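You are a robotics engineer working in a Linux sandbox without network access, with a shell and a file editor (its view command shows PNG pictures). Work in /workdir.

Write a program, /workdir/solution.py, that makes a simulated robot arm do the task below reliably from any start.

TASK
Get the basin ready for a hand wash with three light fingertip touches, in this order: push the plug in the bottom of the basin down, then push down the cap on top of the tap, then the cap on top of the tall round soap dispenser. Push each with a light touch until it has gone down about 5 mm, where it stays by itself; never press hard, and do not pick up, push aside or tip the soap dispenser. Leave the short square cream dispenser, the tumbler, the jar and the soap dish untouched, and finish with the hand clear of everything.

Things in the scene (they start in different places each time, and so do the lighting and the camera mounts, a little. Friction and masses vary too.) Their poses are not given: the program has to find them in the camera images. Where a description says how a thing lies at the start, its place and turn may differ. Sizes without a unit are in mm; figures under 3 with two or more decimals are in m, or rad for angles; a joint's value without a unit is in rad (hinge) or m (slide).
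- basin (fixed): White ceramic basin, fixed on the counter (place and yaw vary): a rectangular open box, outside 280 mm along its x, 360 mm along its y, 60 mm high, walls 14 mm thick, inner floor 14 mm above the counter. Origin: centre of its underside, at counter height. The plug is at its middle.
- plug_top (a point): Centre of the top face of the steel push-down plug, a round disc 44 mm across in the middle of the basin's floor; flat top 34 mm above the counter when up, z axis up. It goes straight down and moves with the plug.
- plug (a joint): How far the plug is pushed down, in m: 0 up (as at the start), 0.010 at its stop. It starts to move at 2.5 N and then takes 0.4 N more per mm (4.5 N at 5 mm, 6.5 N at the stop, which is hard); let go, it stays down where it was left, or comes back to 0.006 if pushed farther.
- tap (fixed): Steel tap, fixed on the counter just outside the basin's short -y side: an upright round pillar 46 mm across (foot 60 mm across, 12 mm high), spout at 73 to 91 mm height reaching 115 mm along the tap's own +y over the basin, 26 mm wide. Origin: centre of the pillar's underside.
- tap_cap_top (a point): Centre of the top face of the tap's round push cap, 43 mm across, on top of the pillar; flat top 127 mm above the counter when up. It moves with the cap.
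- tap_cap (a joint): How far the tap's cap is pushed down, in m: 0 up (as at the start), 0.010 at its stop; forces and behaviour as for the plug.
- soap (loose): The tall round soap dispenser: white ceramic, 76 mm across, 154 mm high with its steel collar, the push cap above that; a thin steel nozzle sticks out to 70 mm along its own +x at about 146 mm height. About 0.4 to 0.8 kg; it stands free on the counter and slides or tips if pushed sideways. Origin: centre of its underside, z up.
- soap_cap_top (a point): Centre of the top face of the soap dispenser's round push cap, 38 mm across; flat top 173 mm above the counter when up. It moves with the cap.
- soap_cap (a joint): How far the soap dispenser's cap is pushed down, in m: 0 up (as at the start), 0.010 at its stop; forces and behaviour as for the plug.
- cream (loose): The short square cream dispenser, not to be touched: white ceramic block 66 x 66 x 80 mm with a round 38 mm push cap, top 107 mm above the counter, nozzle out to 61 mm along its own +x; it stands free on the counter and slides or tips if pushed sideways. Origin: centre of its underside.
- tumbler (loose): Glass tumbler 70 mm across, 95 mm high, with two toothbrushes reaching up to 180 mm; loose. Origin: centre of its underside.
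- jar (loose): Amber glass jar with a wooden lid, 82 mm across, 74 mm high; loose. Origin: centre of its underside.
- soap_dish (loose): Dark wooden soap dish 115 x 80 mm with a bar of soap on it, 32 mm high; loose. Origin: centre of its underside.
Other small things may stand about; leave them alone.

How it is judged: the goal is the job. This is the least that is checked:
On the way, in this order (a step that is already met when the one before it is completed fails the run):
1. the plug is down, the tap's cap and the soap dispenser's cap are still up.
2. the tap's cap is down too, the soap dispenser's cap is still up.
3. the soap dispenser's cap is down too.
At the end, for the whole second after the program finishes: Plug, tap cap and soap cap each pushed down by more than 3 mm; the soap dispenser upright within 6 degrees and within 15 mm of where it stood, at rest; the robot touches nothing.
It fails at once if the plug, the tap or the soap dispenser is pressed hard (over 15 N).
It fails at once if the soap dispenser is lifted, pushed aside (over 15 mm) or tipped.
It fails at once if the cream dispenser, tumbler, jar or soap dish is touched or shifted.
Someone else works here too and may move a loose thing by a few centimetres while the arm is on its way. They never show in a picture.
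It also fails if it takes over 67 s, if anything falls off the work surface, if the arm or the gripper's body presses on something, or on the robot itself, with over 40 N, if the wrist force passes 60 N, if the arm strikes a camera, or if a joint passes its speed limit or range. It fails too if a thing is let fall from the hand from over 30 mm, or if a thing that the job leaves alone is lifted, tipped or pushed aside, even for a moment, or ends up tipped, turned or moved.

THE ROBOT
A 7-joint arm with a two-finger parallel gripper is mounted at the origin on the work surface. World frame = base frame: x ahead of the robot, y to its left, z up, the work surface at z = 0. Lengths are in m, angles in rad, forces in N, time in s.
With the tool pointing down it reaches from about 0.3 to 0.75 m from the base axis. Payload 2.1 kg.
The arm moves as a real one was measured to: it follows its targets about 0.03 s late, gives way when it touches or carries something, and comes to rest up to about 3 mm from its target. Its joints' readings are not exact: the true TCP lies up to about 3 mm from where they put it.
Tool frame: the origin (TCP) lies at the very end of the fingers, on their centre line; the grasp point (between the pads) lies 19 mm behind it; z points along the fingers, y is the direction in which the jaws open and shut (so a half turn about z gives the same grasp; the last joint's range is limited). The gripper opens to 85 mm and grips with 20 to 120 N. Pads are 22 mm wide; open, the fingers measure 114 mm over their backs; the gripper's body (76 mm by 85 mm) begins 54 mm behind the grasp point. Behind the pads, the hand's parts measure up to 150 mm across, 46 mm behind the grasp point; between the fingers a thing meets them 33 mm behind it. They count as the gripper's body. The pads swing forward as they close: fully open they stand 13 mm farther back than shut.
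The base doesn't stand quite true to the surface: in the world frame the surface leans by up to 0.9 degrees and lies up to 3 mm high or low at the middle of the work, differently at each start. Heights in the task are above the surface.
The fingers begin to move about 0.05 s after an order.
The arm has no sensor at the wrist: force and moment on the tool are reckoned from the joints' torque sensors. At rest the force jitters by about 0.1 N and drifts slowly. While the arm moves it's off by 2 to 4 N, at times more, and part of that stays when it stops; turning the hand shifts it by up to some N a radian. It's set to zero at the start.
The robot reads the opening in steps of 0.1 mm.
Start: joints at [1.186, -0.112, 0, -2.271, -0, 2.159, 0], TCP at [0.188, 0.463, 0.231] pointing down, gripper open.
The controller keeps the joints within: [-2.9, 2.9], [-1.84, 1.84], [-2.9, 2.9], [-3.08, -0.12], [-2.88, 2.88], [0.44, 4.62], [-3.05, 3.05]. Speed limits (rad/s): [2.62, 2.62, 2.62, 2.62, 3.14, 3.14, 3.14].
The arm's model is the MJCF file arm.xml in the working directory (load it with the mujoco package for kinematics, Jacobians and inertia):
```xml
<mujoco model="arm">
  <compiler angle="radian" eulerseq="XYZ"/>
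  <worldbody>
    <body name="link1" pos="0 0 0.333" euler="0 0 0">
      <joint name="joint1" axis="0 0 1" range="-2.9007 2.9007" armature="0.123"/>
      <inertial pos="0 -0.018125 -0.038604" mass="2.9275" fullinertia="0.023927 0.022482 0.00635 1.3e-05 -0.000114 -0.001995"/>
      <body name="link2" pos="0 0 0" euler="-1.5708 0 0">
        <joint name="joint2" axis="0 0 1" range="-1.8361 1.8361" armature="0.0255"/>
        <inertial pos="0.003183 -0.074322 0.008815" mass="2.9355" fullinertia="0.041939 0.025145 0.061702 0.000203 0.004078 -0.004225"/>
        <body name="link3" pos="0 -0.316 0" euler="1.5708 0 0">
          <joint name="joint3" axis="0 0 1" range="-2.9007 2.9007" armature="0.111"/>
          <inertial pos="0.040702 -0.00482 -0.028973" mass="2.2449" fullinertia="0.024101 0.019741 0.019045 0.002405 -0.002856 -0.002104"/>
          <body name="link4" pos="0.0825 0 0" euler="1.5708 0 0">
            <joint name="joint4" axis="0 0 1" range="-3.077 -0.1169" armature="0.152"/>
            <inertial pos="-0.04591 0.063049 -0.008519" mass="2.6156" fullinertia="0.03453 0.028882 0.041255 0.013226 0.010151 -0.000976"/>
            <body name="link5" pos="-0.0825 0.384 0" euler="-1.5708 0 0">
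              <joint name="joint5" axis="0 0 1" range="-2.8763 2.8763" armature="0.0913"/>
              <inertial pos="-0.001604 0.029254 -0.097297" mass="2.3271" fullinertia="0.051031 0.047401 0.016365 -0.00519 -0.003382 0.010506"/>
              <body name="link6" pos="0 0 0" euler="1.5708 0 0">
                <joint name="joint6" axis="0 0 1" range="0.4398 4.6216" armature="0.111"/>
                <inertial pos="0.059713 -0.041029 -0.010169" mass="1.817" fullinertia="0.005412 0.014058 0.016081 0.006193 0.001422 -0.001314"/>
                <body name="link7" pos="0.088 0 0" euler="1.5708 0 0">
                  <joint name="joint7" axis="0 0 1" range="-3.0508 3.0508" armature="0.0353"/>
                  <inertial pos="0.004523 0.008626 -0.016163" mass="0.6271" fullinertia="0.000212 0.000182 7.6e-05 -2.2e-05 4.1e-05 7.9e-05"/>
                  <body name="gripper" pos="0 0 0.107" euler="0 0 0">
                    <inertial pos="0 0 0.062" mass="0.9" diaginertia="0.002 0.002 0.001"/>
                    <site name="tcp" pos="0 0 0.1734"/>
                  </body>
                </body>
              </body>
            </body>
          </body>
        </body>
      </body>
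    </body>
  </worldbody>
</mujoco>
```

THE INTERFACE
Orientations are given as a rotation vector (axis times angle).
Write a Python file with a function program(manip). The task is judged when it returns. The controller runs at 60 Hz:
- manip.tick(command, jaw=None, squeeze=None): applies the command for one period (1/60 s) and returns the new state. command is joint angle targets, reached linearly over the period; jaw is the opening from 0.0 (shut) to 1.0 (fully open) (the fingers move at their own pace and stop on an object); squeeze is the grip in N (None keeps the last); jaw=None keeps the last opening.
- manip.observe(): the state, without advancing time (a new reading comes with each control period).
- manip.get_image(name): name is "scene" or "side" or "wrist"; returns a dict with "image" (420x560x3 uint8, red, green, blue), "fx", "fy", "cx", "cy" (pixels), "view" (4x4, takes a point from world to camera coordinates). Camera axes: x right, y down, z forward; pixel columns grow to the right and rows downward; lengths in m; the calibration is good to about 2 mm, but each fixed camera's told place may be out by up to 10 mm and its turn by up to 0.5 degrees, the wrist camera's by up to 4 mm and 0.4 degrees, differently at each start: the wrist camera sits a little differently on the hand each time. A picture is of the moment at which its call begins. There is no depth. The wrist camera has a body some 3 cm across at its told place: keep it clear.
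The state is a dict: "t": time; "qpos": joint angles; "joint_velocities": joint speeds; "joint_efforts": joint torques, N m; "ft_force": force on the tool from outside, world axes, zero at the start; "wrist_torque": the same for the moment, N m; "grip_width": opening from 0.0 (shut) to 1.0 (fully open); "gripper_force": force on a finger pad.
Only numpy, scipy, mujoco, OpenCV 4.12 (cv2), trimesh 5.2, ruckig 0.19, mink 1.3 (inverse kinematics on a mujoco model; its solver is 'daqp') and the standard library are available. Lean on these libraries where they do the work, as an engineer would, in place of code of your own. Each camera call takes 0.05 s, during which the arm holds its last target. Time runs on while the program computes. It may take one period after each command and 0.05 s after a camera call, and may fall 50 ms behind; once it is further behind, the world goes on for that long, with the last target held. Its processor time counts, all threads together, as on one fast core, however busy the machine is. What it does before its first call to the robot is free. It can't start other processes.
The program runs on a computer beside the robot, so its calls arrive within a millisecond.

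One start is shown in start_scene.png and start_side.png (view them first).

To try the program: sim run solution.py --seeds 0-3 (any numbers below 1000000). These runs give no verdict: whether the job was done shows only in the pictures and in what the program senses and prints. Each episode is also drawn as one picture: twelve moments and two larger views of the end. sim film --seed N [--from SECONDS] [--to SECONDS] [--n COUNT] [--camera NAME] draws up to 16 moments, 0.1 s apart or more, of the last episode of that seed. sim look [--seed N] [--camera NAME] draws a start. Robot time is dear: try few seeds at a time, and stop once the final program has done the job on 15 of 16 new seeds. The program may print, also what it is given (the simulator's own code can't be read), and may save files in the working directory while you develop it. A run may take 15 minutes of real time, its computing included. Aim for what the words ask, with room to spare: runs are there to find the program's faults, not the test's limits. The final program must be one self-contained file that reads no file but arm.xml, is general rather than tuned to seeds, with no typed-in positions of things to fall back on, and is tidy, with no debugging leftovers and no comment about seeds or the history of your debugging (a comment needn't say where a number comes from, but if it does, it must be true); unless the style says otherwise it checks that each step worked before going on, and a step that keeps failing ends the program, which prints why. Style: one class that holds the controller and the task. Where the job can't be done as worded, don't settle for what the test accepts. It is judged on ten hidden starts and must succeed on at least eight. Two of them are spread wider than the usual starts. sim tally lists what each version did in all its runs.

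View /workdir/start_scene.png

View /workdir/start_side.png

```bash
cd /workdir; ls -la; sim --help; sim run --help; sim look --help; sim film --help; nproc
```

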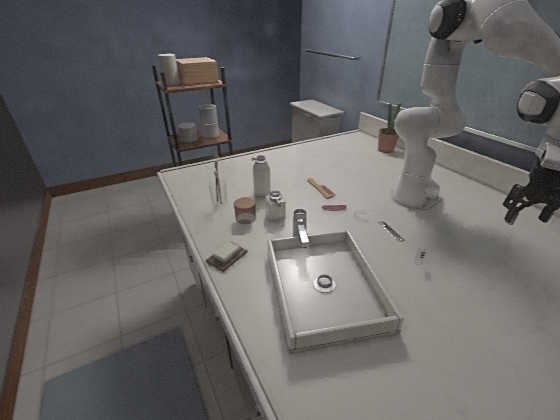

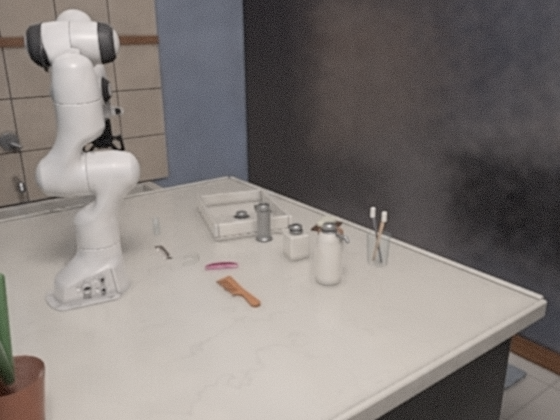

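```text
total 648
drwxr-xr-x  3 agent agent   4096 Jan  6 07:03 .
drwxr-xr-x 23 root  root    4096 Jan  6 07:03 ..
-rw-r--r--  1 agent agent   2519 Jan  1  1970 arm.xml
drwxr-xr-x  2 agent agent   4096 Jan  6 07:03 pics
-rw-r--r--  1 agent agent 316869 Jan  1  1970 start_scene.png
-rw-r--r--  1 agent agent 327118 Jan  1  1970 start_side.png
usage: sim [-h] {run,look,film,tally} ...

positional arguments:
  {run,look,film,tally}

options:
  -h, --help            show this help message and exit
usage: sim run [-h] [--seeds SEEDS] [--film] program

positional arguments:
  program

options:
  -h, --help     show this help message and exit
  --seeds SEEDS
  --film
usage: sim look [-h] [--seed SEED] [--camera CAMERA]

options:
  -h, --help       show this help message and exit
  --seed SEED
  --camera CAMERA
usage: sim film [-h] [--seed SEED] [--from START] [--to STOP] [--n N]
                [--camera CAMERA]

options:
  -h, --help       show this help message and exit
  --seed SEED
  --from START
  --to STOP
  --n N
  --camera CAMERA
4
```

```bash
cd /workdir; for s in 1 2 3 4 5 6; do sim look --seed $s; done; sim look --seed 1 --camera wrist; ls pics; sim tally
```

```text
picture: /workdir/pics/look_1.png
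picture: /workdir/pics/look_2.png
picture: /workdir/pics/look_3.png
picture: /workdir/pics/look_4.png
picture: /workdir/pics/look_5.png
picture: /workdir/pics/look_6.png
picture: /workdir/pics/look_7.png
look_1.png
look_2.png
look_3.png
look_4.png
look_5.png
look_6.png
look_7.png
no runs yet
```

```bash
cd /workdir; python -c "
import cv2,numpy as np
im=[cv2.imread(f'pics/look_{i}.png') for i in range(1,8)]
print([i.shape for i in im])
cv2.imwrite('m.png',np.vstack([np.hstack(im[0:3]),np.hstack(im[3:6])]))"
```

View /workdir/m.png

View /workdir/pics/look_7.png

```text
[(420, 560, 3), (420, 560, 3), (420, 560, 3), (420, 560, 3), (420, 560, 3), (420, 560, 3), (420, 560, 3)]
```

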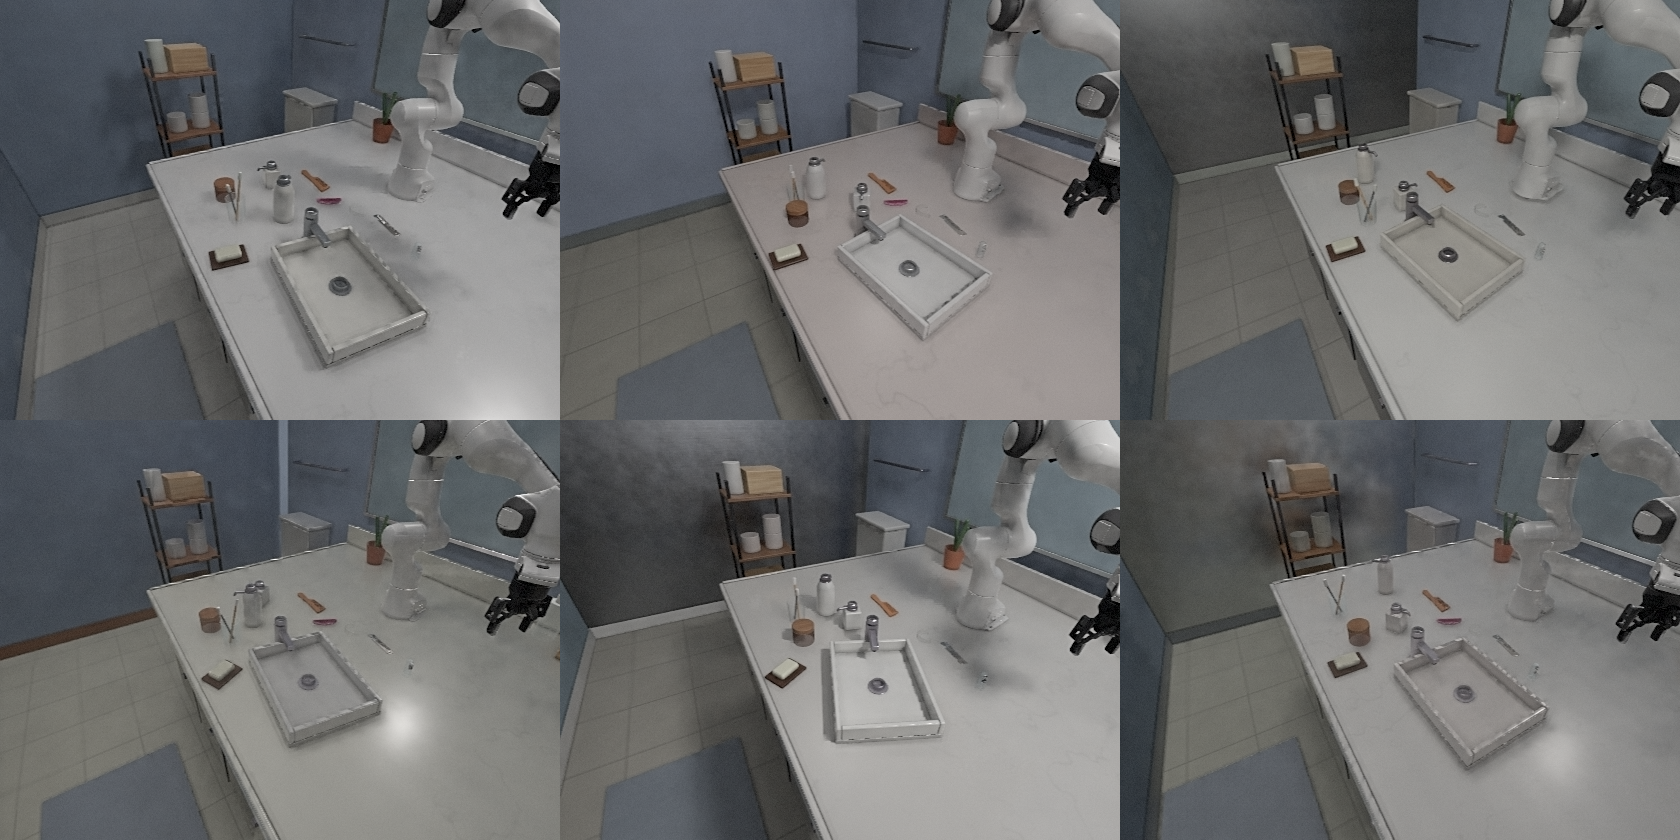

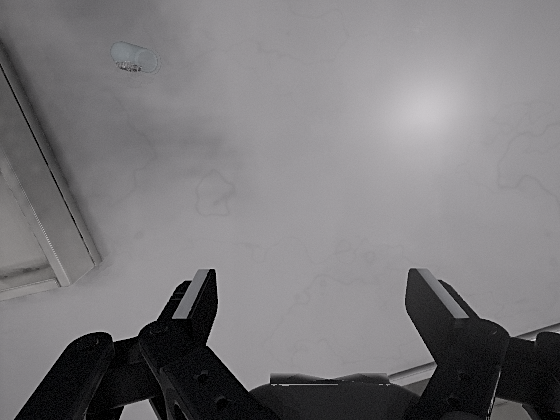

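```bash
cd /workdir; mkdir -p dev data; cat > dev/collect.py <<'E'
import numpy as np, mujoco, pickle, time, os
from scipy.spatial.transform import Rotation as Rot
m=mujoco.MjModel.from_xml_path('arm.xml'); d=mujoco.MjData(m)
def fk(q):
    d.qpos[:]=q; mujoco.mj_kinematics(m,d); mujoco.mj_comPos(m,d)
    return d.site_xpos[0].copy(), d.site_xmat[0].reshape(3,3).copy()
def ik(p,R,q):
    q=q.copy()
    for i in range(100):
        pp,RR=fk(q); e=np.r_[p-pp,Rot.from_matrix(R@RR.T).as_rotvec()]
        J=np.zeros((6,7)); mujoco.mj_jacSite(m,d,J[:3],J[3:],0)
        Ji=J.T@np.linalg.inv(J@J.T+1e-4*np.eye(6))
        n=np.zeros(7); n[2]=-q[2]*.3
        dq=Ji@e+(np.eye(7)-Ji@J)@n
        q+=dq*min(1,.2/np.abs(dq).max())
    return q
def down(y): return Rot.from_euler('z',y).as_matrix()@np.diag([1,-1,-1.])
def program(manip):
    s=manip.observe(); q=np.array(s['qpos']); out=[]
    np.set_printoptions(precision=4,suppress=True)
    p,R=fk(q); print(p,R)
    def snap(n):
        s=manip.observe(); c=manip.get_image(n); c=dict(c); c['name']=n; c['q']=np.array(s['qpos']); out.append(c); return c
    for n in ['scene','side','wrist']:
        c=snap(n); T=np.linalg.inv(c['view']); print(n,c['fx'],c['fy'],c['cx'],c['cy'],'\n',T)
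    H=np.eye(4);H[:3,:3]=R;H[:3,3]=p; print(np.linalg.inv(H)@T)
    for P,y in [((.35,.15,.35),0),((.38,-.05,.35),0),((.38,-.25,.35),0),((.5,-.25,.35),0)]:
        q1=ik(np.array(P),down(y),q); 
        for k in range(1,101):
            u=k/100; u=u**3*(10-15*u+6*u*u); manip.tick(q+(q1-q)*u,jaw=0.)
        for k in range(20): s=manip.tick(q1)
        q=q1; print(q,fk(s['qpos'])[0],s['ft_force']); snap('wrist')
    snap('scene');snap('side')
    pickle.dump(out,open(f'data/c{len(os.listdir("data")):03d}.pkl','wb'))
E
sim run dev/collect.py --seeds 1; ls data
```

```text
seed 1: ran (9.75 s)
  peaks (forces smoothed over 0.04 s; joint_speed as a share of its limit): {'wrist_N': 1.71, 'joint_speed': 0.34}
  printed:
    [0.1873 0.4625 0.2307] [[ 0.3753  0.9269 -0.0007]
     [ 0.9269 -0.3753 -0.0018]
     [-0.0019  0.     -1.    ]]
    scene 303.5485473307688 303.5485473307688 283.0754958457145 206.48559198337784 
     [[-0.865   0.2754 -0.4195  0.9965]
     [ 0.5015  0.5023 -0.7044  0.6764]
     [ 0.0167 -0.8197 -0.5726  0.6662]
     [ 0.      0.      0.      1.    ]]
    side 515.7805700552544 515.7805700552544 277.08485776529324 205.18433368974337 
     [[ 0.7915 -0.2296  0.5664 -0.384 ]
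     [-0.6101 -0.2428  0.7542 -1.3355]
     [-0.0357 -0.9425 -0.3323  0.6883]
     [ 0.      0.      0.      1.    ]]
    wrist 325.0225991182426 325.0225991182426 287.47726120719994 205.52647722168285 
     [[-0.927   0.3577  0.1129  0.1702]
     [ 0.3751  0.8843  0.2782  0.3858]
     [-0.0003  0.3003 -0.9539  0.3732]
     [ 0.      0.      0.      1.    ]]
    [[-0.0003  0.9533  0.3021 -0.0778]
     [-1.     -0.0004  0.0002  0.013 ]
     [ 0.0003 -0.3021  0.9533 -0.1423]
     [ 0.      0.      0.      1.    ]]
    [ 0.4049 -0.5657 -0.     -2.3828 -0.      1.817   0.4049] [0.3501 0.1503 0.3495] [-3.2054  0.6418  0.0556]
    [-0.1308 -0.5576 -0.     -2.3767 -0.      1.8191 -0.1308] [ 0.3786 -0.0494  0.3492] [-3.0306  2.3613 -1.3198]
    [-0.5819 -0.3316 -0.     -2.186  -0.      1.8544 -0.5819] [ 0.379  -0.249   0.3492] [-4.1378  0.6736  0.3365]
    [-0.4637 -0.0119  0.     -1.8441 -0.      1.8322 -0.4636] [ 0.4994 -0.2503  0.3489] [-3.0294  0.0587  0.8749]
seed 1 drawn, picture: /workdir/pics/film_1_1.png
1 run
c000.pkl
```

```bash
cd /workdir; cat > dev/show.py <<'E'
import pickle,sys,cv2,numpy as np
o=pickle.load(open(sys.argv[1],'rb'))
im=[c['image'][...,::-1] for c in o]
while len(im)%3: im.append(im[0]*0)
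cv2.imwrite('m.png',np.vstack([np.hstack(im[i:i+3]) for i in range(0,len(im),3)]))
E
python dev/show.py data/c000.pkl
```

View /workdir/m.png

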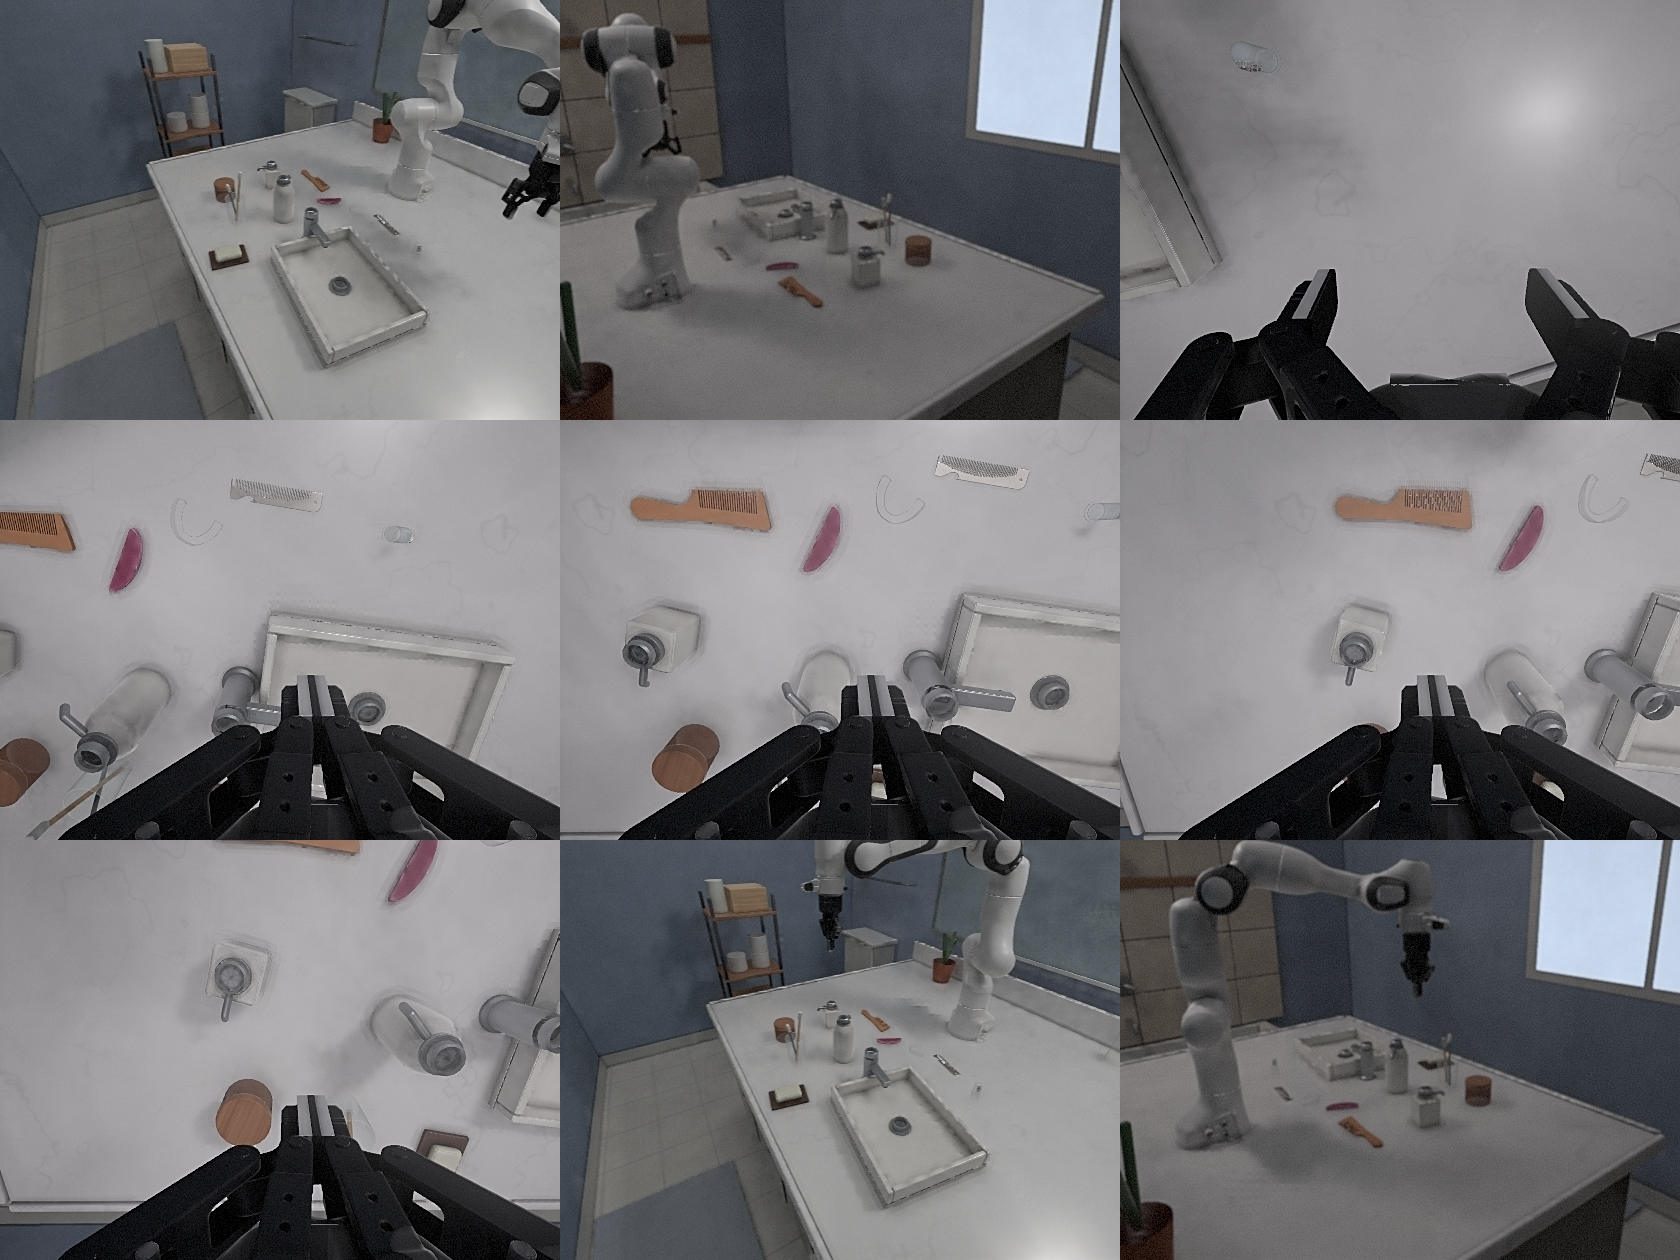

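```bash
cd /workdir; python - <<'E'
s=open('dev/collect.py').read()
i=s.index('def program')
s=s[:i]+'''def program(manip):
    s=manip.observe(); q=np.array(s['qpos']); out=[]
    def snap(n):
        s=manip.observe(); c=manip.get_image(n); c=dict(c); c['name']=n; c['q']=np.array(s['qpos']); out.append(c); return c
    for i,az in enumerate([.4,.15,-.1,-.35,-.6]):
        R=Rot.from_euler('z',az).as_matrix()@Rot.from_euler('y',-.14).as_matrix()@np.diag([1,-1,-1.])
        q1=ik(np.array([.57*np.cos(az),.57*np.sin(az),.42]),R,q); N=90 if i==0 else 36
        for k in range(1,N+1):
            u=k/N; u=u**3*(10-15*u+6*u*u); manip.tick(q+(q1-q)*u,jaw=0.)
        for k in range(10): s=manip.tick(q1)
        q=q1; snap('wrist')
    snap('scene')
    pickle.dump(out,open(f'data/s{time.time_ns()}.pkl','wb'))
'''
open('dev/collect2.py','w').write(s)
E
sim run dev/collect2.py --seeds 2-7; ls data; python - <<'E'
import pickle,glob,cv2,numpy as np
rows=[]
for f in sorted(glob.glob('/workdir/data/s*.pkl')):
    o=pickle.load(open(f,'rb')); rows.append(np.hstack([o[i]['image'][:340,:,::-1] for i in (1,3,4)]))
cv2.imwrite('/workdir/m.png',np.vstack(rows))
E
```

View /workdir/m.png

```text
seed 2: ran (6.33 s)
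  peaks (forces smoothed over 0.04 s; joint_speed as a share of its limit): {'wrist_N': 4.4, 'joint_speed': 0.38}
seed 3: ran (6.33 s)
  peaks (forces smoothed over 0.04 s; joint_speed as a share of its limit): {'wrist_N': 4.41, 'joint_speed': 0.38}
seed 4: ran (6.33 s)
  peaks (forces smoothed over 0.04 s; joint_speed as a share of its limit): {'wrist_N': 4.41, 'joint_speed': 0.38}
seed 5: ran (6.33 s)
  peaks (forces smoothed over 0.04 s; joint_speed as a share of its limit): {'wrist_N': 4.41, 'joint_speed': 0.38}
seed 6: ran (6.33 s)
  peaks (forces smoothed over 0.04 s; joint_speed as a share of its limit): {'wrist_N': 4.41, 'joint_speed': 0.38}
seed 7: ran (6.33 s)
  peaks (forces smoothed over 0.04 s; joint_speed as a share of its limit): {'wrist_N': 4.39, 'joint_speed': 0.38}
seed 2 drawn, picture: /workdir/pics/film_7_2.png
seed 3 drawn, picture: /workdir/pics/film_7_3.png
seed 4 drawn, picture: /workdir/pics/film_7_4.png
seed 5 drawn, picture: /workdir/pics/film_7_5.png
seed 6 drawn, picture: /workdir/pics/film_7_6.png
seed 7 drawn, picture: /workdir/pics/film_7_7.png
6 run
c000.pkl
s1799219168509523357.pkl
s1799219169085329100.pkl
s1799219169100608633.pkl
s1799219169226100277.pkl
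s1799219177282734800.pkl
s1799219178947310638.pkl
```

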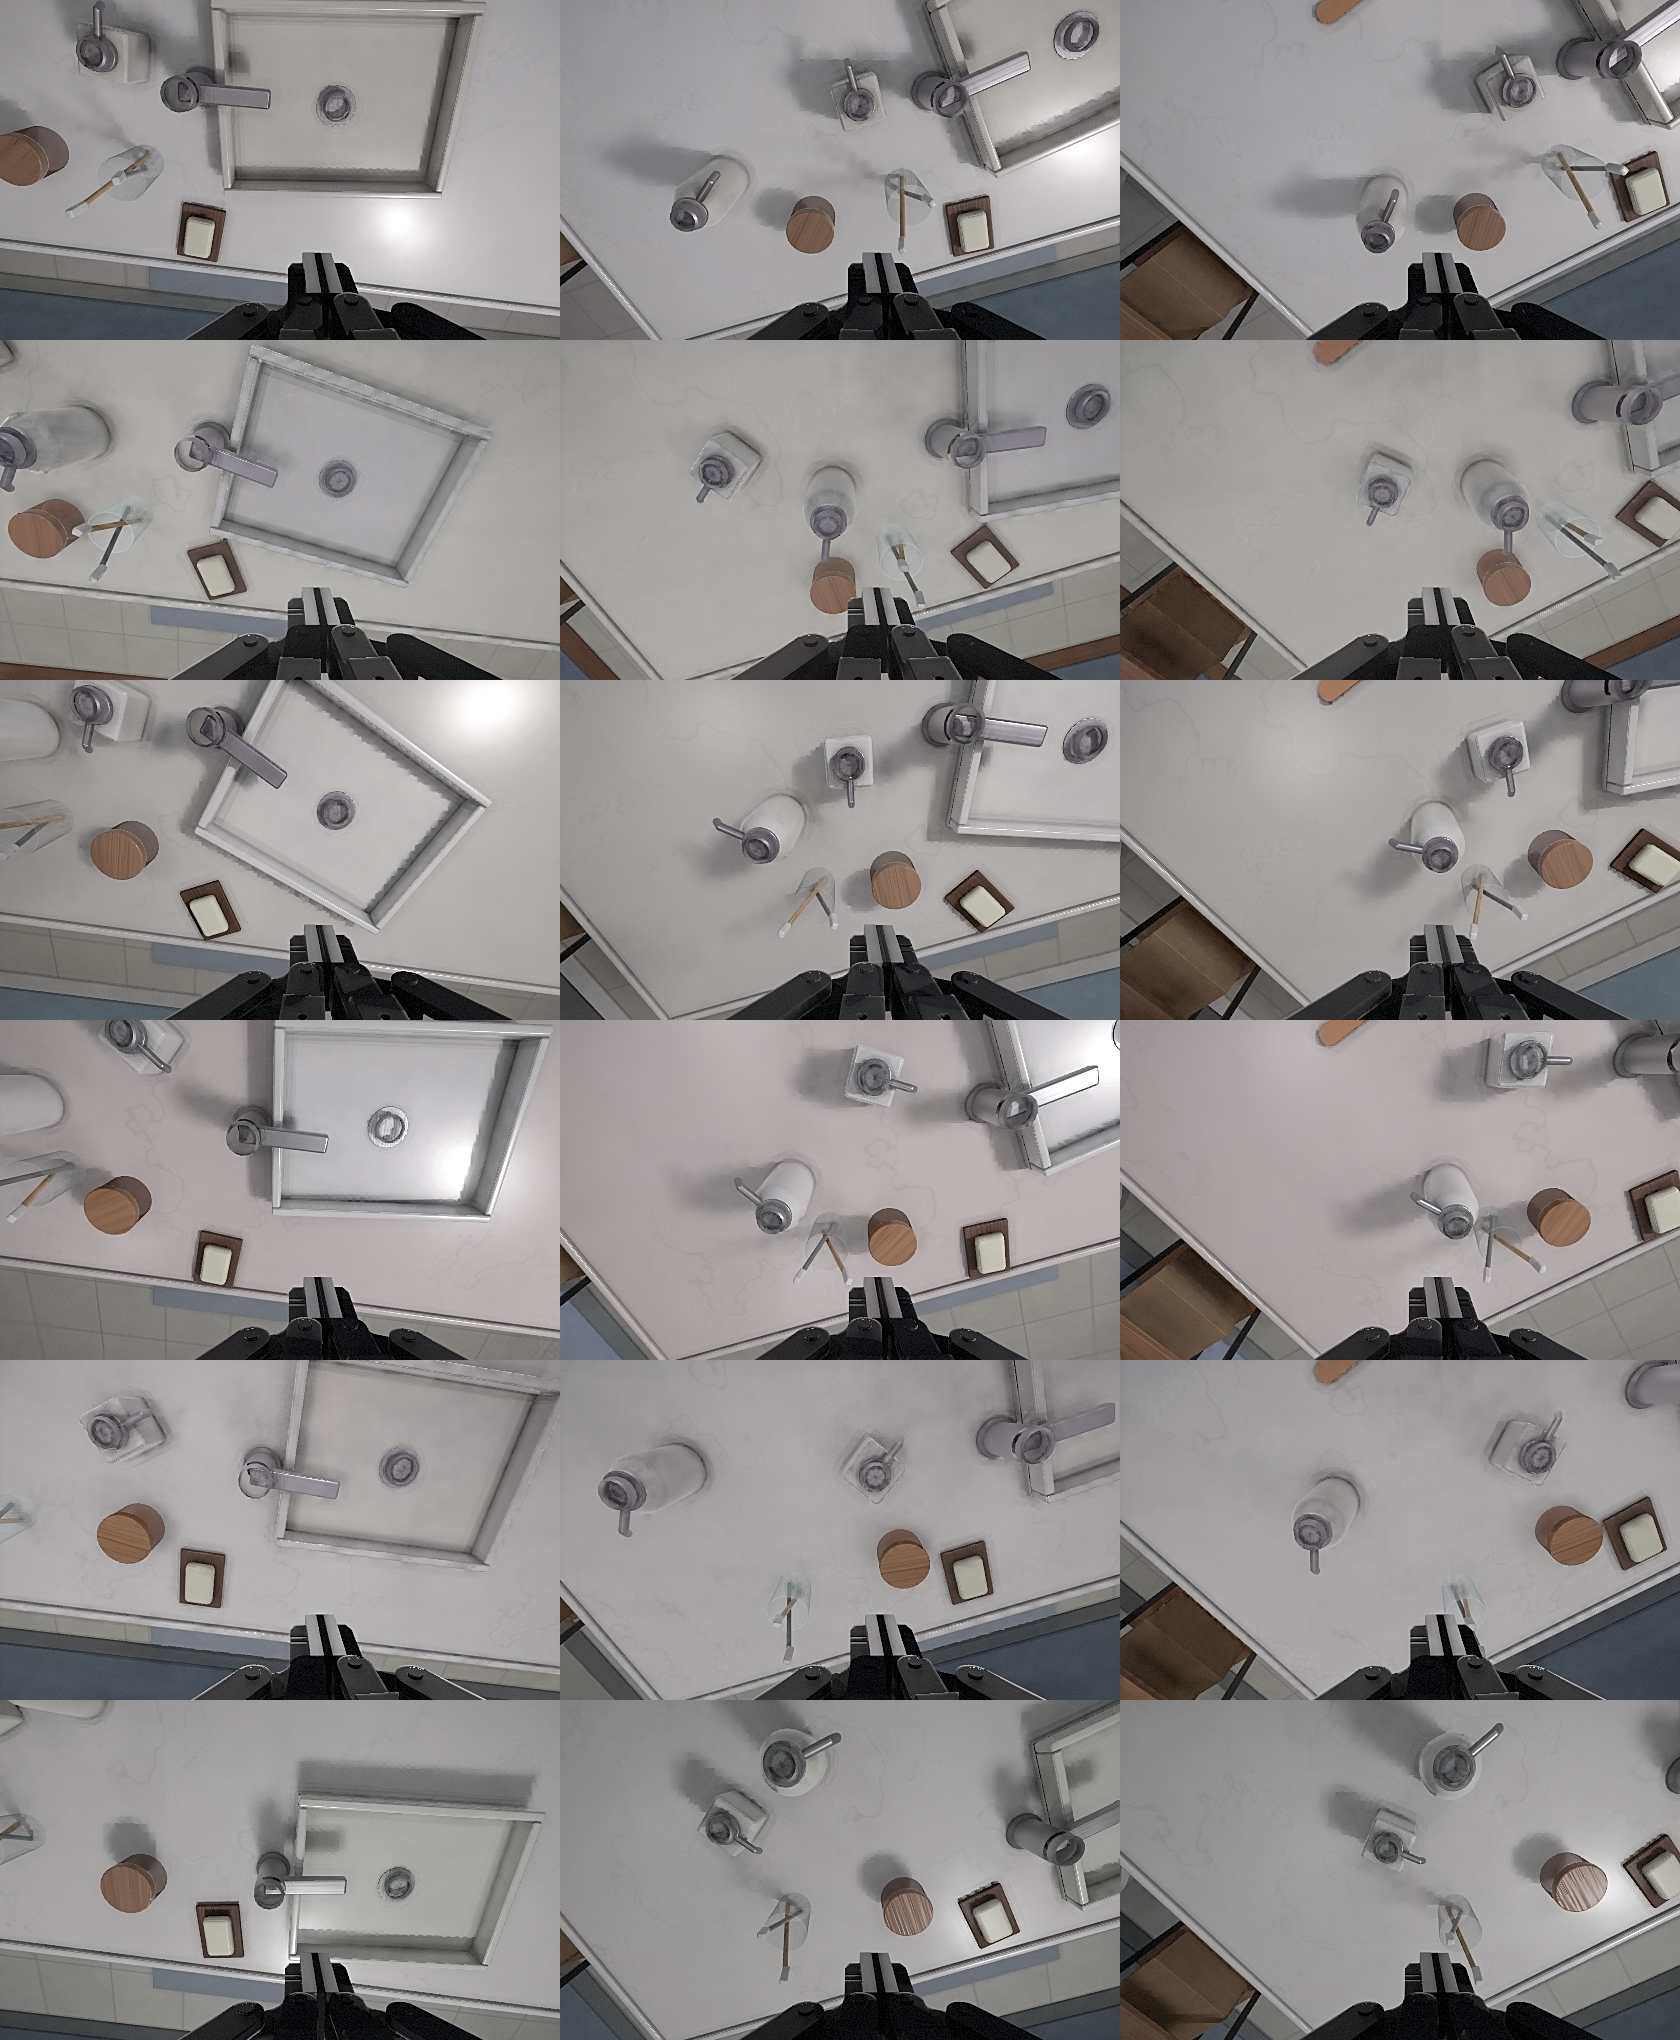

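```bash
cd /workdir; cat > dev/det.py <<'E'
import pickle,glob,cv2,numpy as np,time
def rect(c,z,x0,y0,nx,ny,res,img=None):
    K=np.array([[c['fx'],0,c['cx']],[0,c['fy'],c['cy']],[0,0,1]])
    H=K@np.array(c['view'])[:3]@np.array([[res,0,x0],[0,res,y0],[0,0,z],[0,0,1]])
    return cv2.warpPerspective(c['image'] if img is None else img,H,(nx,ny),flags=cv2.INTER_LINEAR|cv2.WARP_INVERSE_MAP)
M=np.ones((420,560),np.uint8); cv2.fillPoly(M,[np.array([(280,240),(360,240),(365,285),(560,345),(560,420),(50,420),(275,285)])],0); M[:2]=0;M[:,:2]=0;M[:,-2:]=0;M[-2:]=0
def ring(r,res,w=.0012):
    n=int(r/res+4); y,x=np.mgrid[-n:n+1,-n:n+1]*res
    k=np.exp(-.5*((np.hypot(x,y)-r)/w)**2); k/=k.sum(); a=2*np.arctan2(y,x)
    return [np.float32(v) for v in (k,k*np.cos(a),k*np.sin(a))]
def score(c,z,r,box,res):
    g=np.log(cv2.cvtColor(c['image'],cv2.COLOR_RGB2GRAY).astype(np.float32)+10)
    g=cv2.GaussianBlur(rect(c,z,*box,res,g),(0,0),.8); v=cv2.erode(rect(c,z,*box,res,M),np.ones((5,5))).astype(np.float32)
    gx=cv2.Sobel(g,-1,1,0)/8;gy=cv2.Sobel(g,-1,0,1)/8
    w=v/(gx*gx+gy*gy+.03**2); k,kc,ks=ring(r,res)
    return cv2.filter2D((gx*gx-gy*gy)*w,-1,kc)+cv2.filter2D(2*gx*gy*w,-1,ks), cv2.filter2D(v,-1,k)
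T={'plug':(.034,.022),'tap':(.127,.0215),'soap':(.173,.019),'cream':(.107,.019)}
if __name__=='__main__':
  res=.0015; box=(.3,-.65,360,700); rows=[]
  for f in sorted(glob.glob('data/s*.pkl')):
    o=[c for c in pickle.load(open(f,'rb')) if c['name']=='wrist']; row=[]
    for n,(z,r) in T.items():
        t=time.time(); S=[score(c,z,r,box,res) for c in o]
        s=sum(a for a,b in S)/np.maximum(sum(b for a,b in S),2); L=[]
        for i in range(3):
            _,v,_,p=cv2.minMaxLoc(s); x,y=box[0]+p[0]*res,box[1]+p[1]*res; L.append('%.2f (%.3f %.3f)'%(v,x,y)); cv2.circle(s,p,15,0,-1)
            if i==0:
                idx=np.argsort([-b[p[1],p[0]]+abs(np.linalg.inv(c['view'])[1,3]-y)*.1 for (a,b),c in zip(S,o)])[:2]
                for j in idx:
                    im=rect(o[j],z,x-.05,y-.05,200,200,.0005); cv2.ellipse(im,(100,100),(int(r/.0005),)*2,0,0,20,(255,0,0));cv2.ellipse(im,(100,100),(int(r/.0005),)*2,0,120,140,(255,0,0));cv2.ellipse(im,(100,100),(int(r/.0005),)*2,0,240,260,(255,0,0)); row.append(im[...,::-1])
        print(n,L,'%.2f'%(time.time()-t))
    rows.append(np.hstack(row)); print()
  cv2.imwrite('m.png',np.vstack(rows))
E
python dev/det.py
```

View /workdir/m.png

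```text
plug ['0.66 (0.537 0.145)', '0.37 (0.783 -0.056)', '0.32 (0.600 -0.546)'] 0.20
tap ['0.53 (0.540 -0.068)', '0.43 (0.572 -0.463)', '0.28 (0.506 -0.177)'] 0.19
soap ['0.64 (0.555 -0.442)', '0.27 (0.506 0.152)', '0.25 (0.531 -0.045)'] 0.18
cream ['0.51 (0.511 -0.177)', '0.49 (0.540 -0.068)', '0.32 (0.584 -0.475)'] 0.18

plug ['0.56 (0.582 0.155)', '0.35 (0.478 -0.400)', '0.33 (0.776 -0.035)'] 0.18
tap ['0.53 (0.473 -0.363)', '0.47 (0.561 -0.050)', '0.32 (0.585 -0.260)'] 0.19
soap ['0.52 (0.573 -0.243)', '0.30 (0.458 -0.361)', '0.28 (0.476 -0.328)'] 0.18
cream ['0.61 (0.477 -0.377)', '0.41 (0.564 -0.050)', '0.24 (0.567 0.155)'] 0.19

plug ['0.60 (0.573 0.151)', '0.35 (0.784 -0.050)', '0.31 (0.484 -0.053)'] 0.24
tap ['0.46 (0.483 -0.038)', '0.43 (0.537 -0.332)', '0.32 (0.477 -0.186)'] 0.21
soap ['0.47 (0.528 -0.320)', '0.28 (0.723 -0.005)', '0.24 (0.473 -0.185)'] 0.19
cream ['0.53 (0.483 -0.038)', '0.48 (0.478 -0.182)', '0.27 (0.547 -0.338)'] 0.20

plug ['0.67 (0.525 0.229)', '0.38 (0.795 -0.024)', '0.33 (0.462 -0.158)'] 0.19
tap ['0.46 (0.585 -0.335)', '0.45 (0.556 0.014)', '0.35 (0.458 -0.147)'] 0.19
soap ['0.52 (0.570 -0.322)', '0.29 (0.446 -0.171)', '0.25 (0.420 0.292)'] 0.24
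cream ['0.57 (0.459 -0.144)', '0.47 (0.558 0.014)', '0.34 (0.514 0.189)'] 0.23

plug ['0.60 (0.520 0.240)', '0.38 (0.429 -0.565)', '0.32 (0.753 -0.057)'] 0.24
tap ['0.56 (0.558 0.031)', '0.48 (0.432 -0.472)', '0.38 (0.523 -0.157)'] 0.26
soap ['0.59 (0.433 -0.449)', '0.28 (0.499 0.231)', '0.27 (0.787 -0.283)'] 0.25
cream ['0.61 (0.531 -0.164)', '0.42 (0.559 0.031)', '0.38 (0.436 -0.481)'] 0.25

plug ['0.71 (0.651 0.280)', '0.37 (0.776 -0.024)', '0.35 (0.815 -0.017)'] 0.25
tap ['0.64 (0.655 0.062)', '0.43 (0.432 -0.257)', '0.38 (0.471 -0.353)'] 0.25
soap ['0.55 (0.432 -0.242)', '0.28 (0.474 -0.316)', '0.27 (0.593 0.251)'] 0.25
cream ['0.52 (0.476 -0.369)', '0.42 (0.663 0.066)', '0.31 (0.427 -0.263)'] 0.25
```

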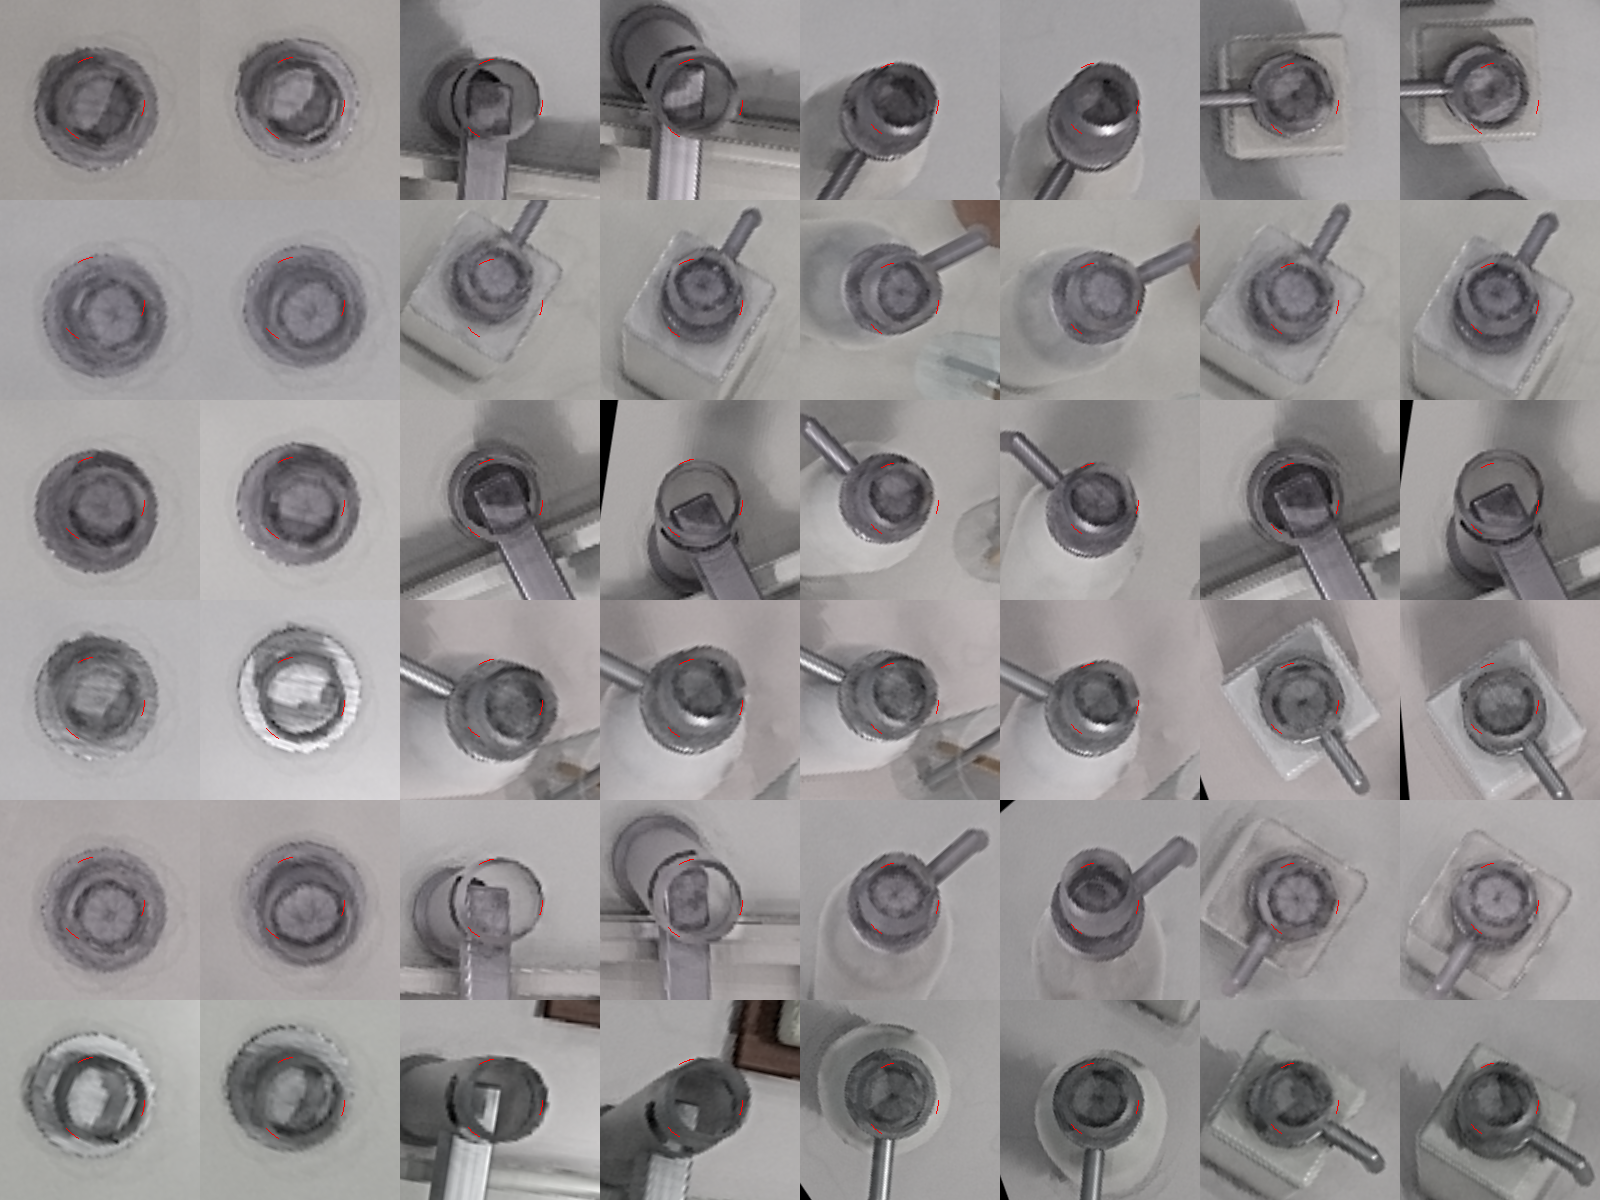

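```bash
cd /workdir; cat > solution.py <<'E'
"""Push down the basin's plug, the tap's cap and the soap dispenser's cap."""
from collections import namedtuple

import cv2
import mink
import mujoco
import numpy as np
import ruckig

DT = 1 / 60
Cap = namedtuple("Cap", "name height radius")
PLUG = Cap("plug", 0.034, 0.022)
TAP = Cap("tap cap", 0.127, 0.0215)
SOAP = Cap("soap cap", 0.173, 0.019)

TRAVEL_Z = 0.24
SURVEY = [(0.50, a, 0.42) for a in (0.5, 0.2, -0.1, -0.4, -0.7)] + \
         [(0.65, a, 0.38) for a in (-0.7, -0.4, -0.1, 0.2, 0.5)]
HAND_OUTLINE = np.array([(278, 238), (360, 238), (368, 280), (560, 345), (560, 420), (30, 420), (270, 280)])


class Failure(Exception):
    pass


class HandWashTask:
    def __init__(self, manip):
        self.manip = manip
        self.model = mujoco.MjModel.from_xml_path("arm.xml")
        self.data = mujoco.MjData(self.model)
        self.ik = mink.Configuration(self.model)
        self.tcp_task = mink.FrameTask("tcp", "site", position_cost=1.0, orientation_cost=0.5)
        self.posture_task = mink.PostureTask(self.model, cost=[0, 0, 0.02, 0, 0, 0, 0])
        self.posture_task.set_target(np.zeros(7))
        self.limits = [mink.ConfigurationLimit(self.model, min_distance_from_limits=0.05)]
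        self.unmasked = np.zeros((420, 560), np.uint8)
        self.unmasked[2:-2, 2:-2] = 1
        cv2.fillPoly(self.unmasked, [HAND_OUTLINE], 0)
        self.state = manip.observe()
        self.ik.update(np.array(self.state["qpos"]))
        position = self.tcp()
        axes = self.data.site("tcp").xmat.reshape(3, 3)
        self.target = np.append(position, np.arctan2(axes[1, 0], axes[0, 0]))

    def tcp(self):
        self.data.qpos[:] = self.state["qpos"]
        mujoco.mj_kinematics(self.model, self.data)
        return self.data.site("tcp").xpos.copy()

    def step(self, target):
        self.target = np.array(target)
        down = mink.SO3.from_z_radians(target[3]) @ mink.SO3.from_x_radians(np.pi)
        self.tcp_task.set_target(mink.SE3.from_rotation_and_translation(down, self.target[:3]))
        for _ in range(2):
            velocity = mink.solve_ik(self.ik, [self.tcp_task, self.posture_task], DT, "daqp", 1e-6, limits=self.limits)
            self.ik.integrate_inplace(velocity, DT)
        self.state = self.manip.tick(self.ik.q, jaw=0.0)

    def wait(self, seconds):
        for _ in range(round(seconds / DT)):
            self.step(self.target)

    def move(self, x, y, z, yaw=None, speed=0.5):
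        plan = ruckig.InputParameter(4)
        plan.current_position = self.target.tolist()
        plan.target_position = [x, y, z, self.target[3] if yaw is None else yaw]
        plan.max_velocity = [speed, speed, speed, 1.2]
        plan.max_acceleration = [1.5, 1.5, 1.5, 4.0]
        plan.max_jerk = [12.0, 12.0, 12.0, 30.0]
        plan.synchronization = ruckig.Synchronization.Phase
        path = ruckig.Trajectory(4)
        ruckig.Ruckig(4).calculate(plan, path)
        for t in np.arange(DT, path.duration + DT, DT):
            self.step(path.at_time(min(t, path.duration))[0])

    def picture(self):
        self.wait(0.15)
        shot = self.manip.get_image("wrist")
        lens = np.array([[shot["fx"], 0, shot["cx"]], [0, shot["fy"], shot["cy"]], [0, 0, 1]])
        grey = cv2.cvtColor(shot["image"], cv2.COLOR_RGB2GRAY).astype(np.float32)
        return np.log(grey + 10), lens @ np.array(shot["view"])[:3]

    def rim_map(self, pictures, cap, centre, half, cell, min_views):
        nx, ny = (2 * np.round(np.array(half) / cell).astype(int) + 1).tolist()
        xs = centre[0] + (np.arange(nx) - nx // 2) * cell
        ys = centre[1] + (np.arange(ny) - ny // 2) * cell
        plane = np.array([[cell, 0, xs[0]], [0, cell, ys[0]], [0, 0, cap.height], [0, 0, 1]])
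        along, across, seen = np.zeros((3, ny, nx), np.float32)
        flags = cv2.INTER_LINEAR | cv2.WARP_INVERSE_MAP
        for image, projection in pictures:
            flat = cv2.warpPerspective(image, projection @ plane, (nx, ny), flags=flags)
            valid = cv2.warpPerspective(self.unmasked, projection @ plane, (nx, ny), flags=flags)
            valid = cv2.erode(valid, np.ones((5, 5)))
            flat = cv2.GaussianBlur(flat, (0, 0), 0.8)
            gx, gy = cv2.Sobel(flat, -1, 1, 0, scale=1 / 8), cv2.Sobel(flat, -1, 0, 1, scale=1 / 8)
            weight = valid / (gx * gx + gy * gy + 0.03 ** 2)
            along += (gx * gx - gy * gy) * weight
            across += 2 * gx * gy * weight
            seen += valid
        n = int(cap.radius / cell) + 4
        v, u = np.mgrid[-n:n + 1, -n:n + 1] * cell
        ring = np.exp(-0.5 * ((np.hypot(u, v) - cap.radius) / (0.8 * cell)) ** 2)
        ring /= ring.sum()
        angle = 2 * np.arctan2(v, u)
        score = cv2.filter2D(along, -1, ring * np.cos(angle), borderType=cv2.BORDER_CONSTANT)
        score += cv2.filter2D(across, -1, ring * np.sin(angle), borderType=cv2.BORDER_CONSTANT)
        score /= np.maximum(cv2.filter2D(seen, -1, ring, borderType=cv2.BORDER_CONSTANT), min_views)
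        return score, np.dstack(np.meshgrid(xs, ys))

    @staticmethod
    def peak(score, grid):
        best = np.unravel_index(score.argmax(), score.shape)
        return grid[best], float(score[best])

    def survey(self):
        pictures = []
        for radius, bearing, z in SURVEY:
            self.move(radius * np.cos(bearing), radius * np.sin(bearing), z, bearing)
            pictures.append(self.picture())
        found = {}
        for cap in (PLUG, TAP, SOAP):
            score, grid = self.rim_map(pictures, cap, (0.52, -0.08), (0.28, 0.6), 0.0015, 2)
            if cap is TAP:
                distance = np.linalg.norm(grid - found[PLUG], axis=2)
                score[(distance < 0.195) | (distance > 0.24)] = 0
            found[cap], quality = self.peak(score, grid)
            print(cap.name, found[cap], quality, self.state["t"])
        return found

    def look(self, cap, xy):
        xy2, quality = self.peak(*self.rim_map([self.picture()], cap, xy, (0.08, 0.08), 0.0008, 0.6))
        print(" look", xy2 - xy, quality, self.tcp() - self.target[:3], self.state["t"])
        return xy2

    def press(self, cap, xy):
        self.move(*xy, TRAVEL_Z, np.arctan2(xy[1], xy[0]))
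        self.look(cap, xy)
        self.move(*xy, cap.height + 0.06)
        xy = self.look(cap, xy)
        self.move(*xy, cap.height + 0.025)
        self.look(cap, xy)
        for again in range(2):
            forces = []
            while self.target[2] > cap.height - 0.02:
                self.step(self.target - [0, 0, 0.008 * DT, 0])
                forces.append(self.state["ft_force"][2])
                if len(forces) > 50 and np.mean(forces[-3:]) - np.mean(forces[35:50]) > (4.5, 2.0)[again]:
                    break
            self.wait(0.4)
            self.look(cap, xy)
            self.move(*xy, self.target[2] + 0.018)
        self.move(*xy, TRAVEL_Z)

    def run(self):
        self.move(*self.target[:2], 0.3)
        found = self.survey()
        for cap in (PLUG, TAP, SOAP):
            self.press(cap, found[cap])


def program(manip):
    HandWashTask(manip).run()
E
cat > dev/log.py <<'E'
import pickle,time,numpy as np
ns={}; exec(open('/workdir/solution.py').read(),ns)
class P:
    def __init__(s,m): s.m=m; s.log=[]; s.im=[]
    def observe(s): return s.m.observe()
    def tick(s,c,**k):
        st=s.m.tick(c,**k); s.log.append((np.array(c),dict(st))); return st
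    def get_image(s,n):
        st=s.m.observe(); c=dict(s.m.get_image(n)); c.update(name=n,q=np.array(st['qpos']),t=st['t']); s.im.append(c); return c
def program(manip):
    p=P(manip)
    try: ns['program'](p)
    finally:
        f=f'data/r{time.time_ns()}.pkl'; print(f); pickle.dump((p.log,p.im),open(f,'wb'))
E
sim run dev/log.py --seeds 8-9; python -c "import matplotlib"
```

```text
seed 8: ran (45.84 s, 0.23 s of it while the program computed)
  peaks (forces smoothed over 0.04 s; joint_speed as a share of its limit): {'wrist_N': 5.08, 'joint_speed': 0.63}
  printed:
    plug [0.52  0.343] 0.596849799156189 10.6667
    tap cap [0.643 0.163] 0.5163875818252563 10.6667
    soap cap [ 0.3445 -0.2795] 0.7060850262641907 10.6667
     look [-0.0032 -0.0032] 0.6058202981948853 [-2.53021973e-05 -3.95160132e-04  4.26525991e-04] 11.7917
     look [-0.0048  0.0008] 0.6407815217971802 [ 2.94727861e-04 -5.04934685e-05  8.97077029e-04] 12.7583
     look [ 0.004  -0.0008] 0.5488618016242981 [0.00040245 0.00024052 0.00084568] 13.425
     look [-0.004  -0.0168] 0.48025596141815186 [-0.00119318 -0.00079407  0.00222654] 17.9917
     look [-0.004  -0.0168] 0.4876137673854828 [-0.00112699 -0.00074255  0.00053339] 20.9917
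     look [-0.0008  0.    ] 0.6336371898651123 [ 3.29282504e-05  1.35254629e-03 -8.41422561e-04] 23.2583
     look [-0.0056 -0.0024] 0.645186722278595 [-1.79147978e-04 -7.89086221e-07  1.82187600e-03] 23.9917
     look [-0.0016  0.    ] 0.5439972281455994 [0.00021215 0.00051454 0.00041796] 24.6583
     look [-0.028  -0.0088] 0.40863940119743347 [-0.00103116  0.00021557  0.00235407] 29.175
     look [-0.028  -0.0088] 0.395399272441864 [-0.00089188  0.00024389  0.00144129] 32.275
     look [-0.0088 -0.0032] 0.5477444529533386 [-0.00037632  0.00128685 -0.0005439 ] 34.8583
     look [-0.0088 -0.0032] 0.6045010089874268 [-0.0001754   0.00070569 -0.00146215] 35.325
     look [-0.0032  0.0072] 0.49623894691467285 [ 0.00023612 -0.0004878   0.00015426] 35.9917
     look [-0.032  0.02 ] 0.3794352114200592 [-0.00085596  0.00042174  0.00225394] 40.5083
     look [-0.032   0.0192] 0.37457752227783203 [-0.00081294  0.0003925   0.00081265] 43.5417
    data/r1799219366057909373.pkl
seed 9: ran (45.32 s, 0.27 s of it while the program computed)
  peaks (forces smoothed over 0.04 s; joint_speed as a share of its limit): {'wrist_N': 4.8, 'joint_speed': 0.68}
  printed:
    plug [0.649  0.2515] 0.5757365226745605 10.6667
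    tap cap [0.6385 0.037 ] 0.48383617401123047 10.6667
    soap cap [ 0.415 -0.104] 0.5785952806472778 10.6667
     look [ 0.0056 -0.0064] 0.545478343963623 [-4.78764799e-04  6.75075697e-05  1.27022101e-03] 11.8833
     look [ 0.0032 -0.0072] 0.5713555216789246 [0.00015232 0.0002184  0.00094482] 12.85
     look [-0.0136  0.0008] 0.4307989180088043 [ 5.83628303e-04 -7.29913159e-05  1.00038797e-03] 13.5167
     look [-0.0136 -0.0008] 0.4536283314228058 [-0.00128402 -0.0007005   0.0017003 ] 17.95
     look [-0.0136 -0.0008] 0.46159136295318604 [-0.00116469 -0.00066213  0.00053576] 21.0167
     look [-0.0032 -0.0008] 0.5271571278572083 [-0.00027813  0.00067684 -0.00076357] 23.3333
     look [-0.004  -0.0008] 0.5428112745285034 [-0.00014592  0.0001318   0.0017446 ] 24.0667
     look [-0.0008  0.    ] 0.3995049297809601 [0.00031876 0.00036288 0.00043187] 24.7333
     look [-0.0288 -0.004 ] 0.44871699810028076 [-0.00096206  0.00026419  0.00228901] 29.3333
     look [-0.0288 -0.004 ] 0.4476156234741211 [-0.00084564  0.00027529  0.00059022] 32.3333
     look [-0.0048  0.004 ] 0.5340368151664734 [-0.00114946  0.00074883 -0.00090829] 34.4833
     look [-0.0056  0.004 ] 0.5446157455444336 [-0.00055137  0.00049448 -0.00140681] 34.95
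     look [-0.0064 -0.0032] 0.5787593126296997 [ 3.90006804e-04 -5.69337283e-04  9.28916004e-05] 35.6167
     look [-0.0072 -0.004 ] 0.4278014004230499 [-0.00107874 -0.00020001  0.00209206] 40.0167
     look [-0.0072 -0.004 ] 0.4342185854911804 [-0.00099712 -0.00021964  0.00076953] 43.0667
    data/r1799219367319634870.pkl
seed 8 drawn, picture: /workdir/pics/film_9_8.png
seed 9 drawn, picture: /workdir/pics/film_9_9.png
2 run
Traceback (most recent call last):
  File "<string>", line 1, in <module>
    import matplotlib
ModuleNotFoundError: No module named 'matplotlib'
```

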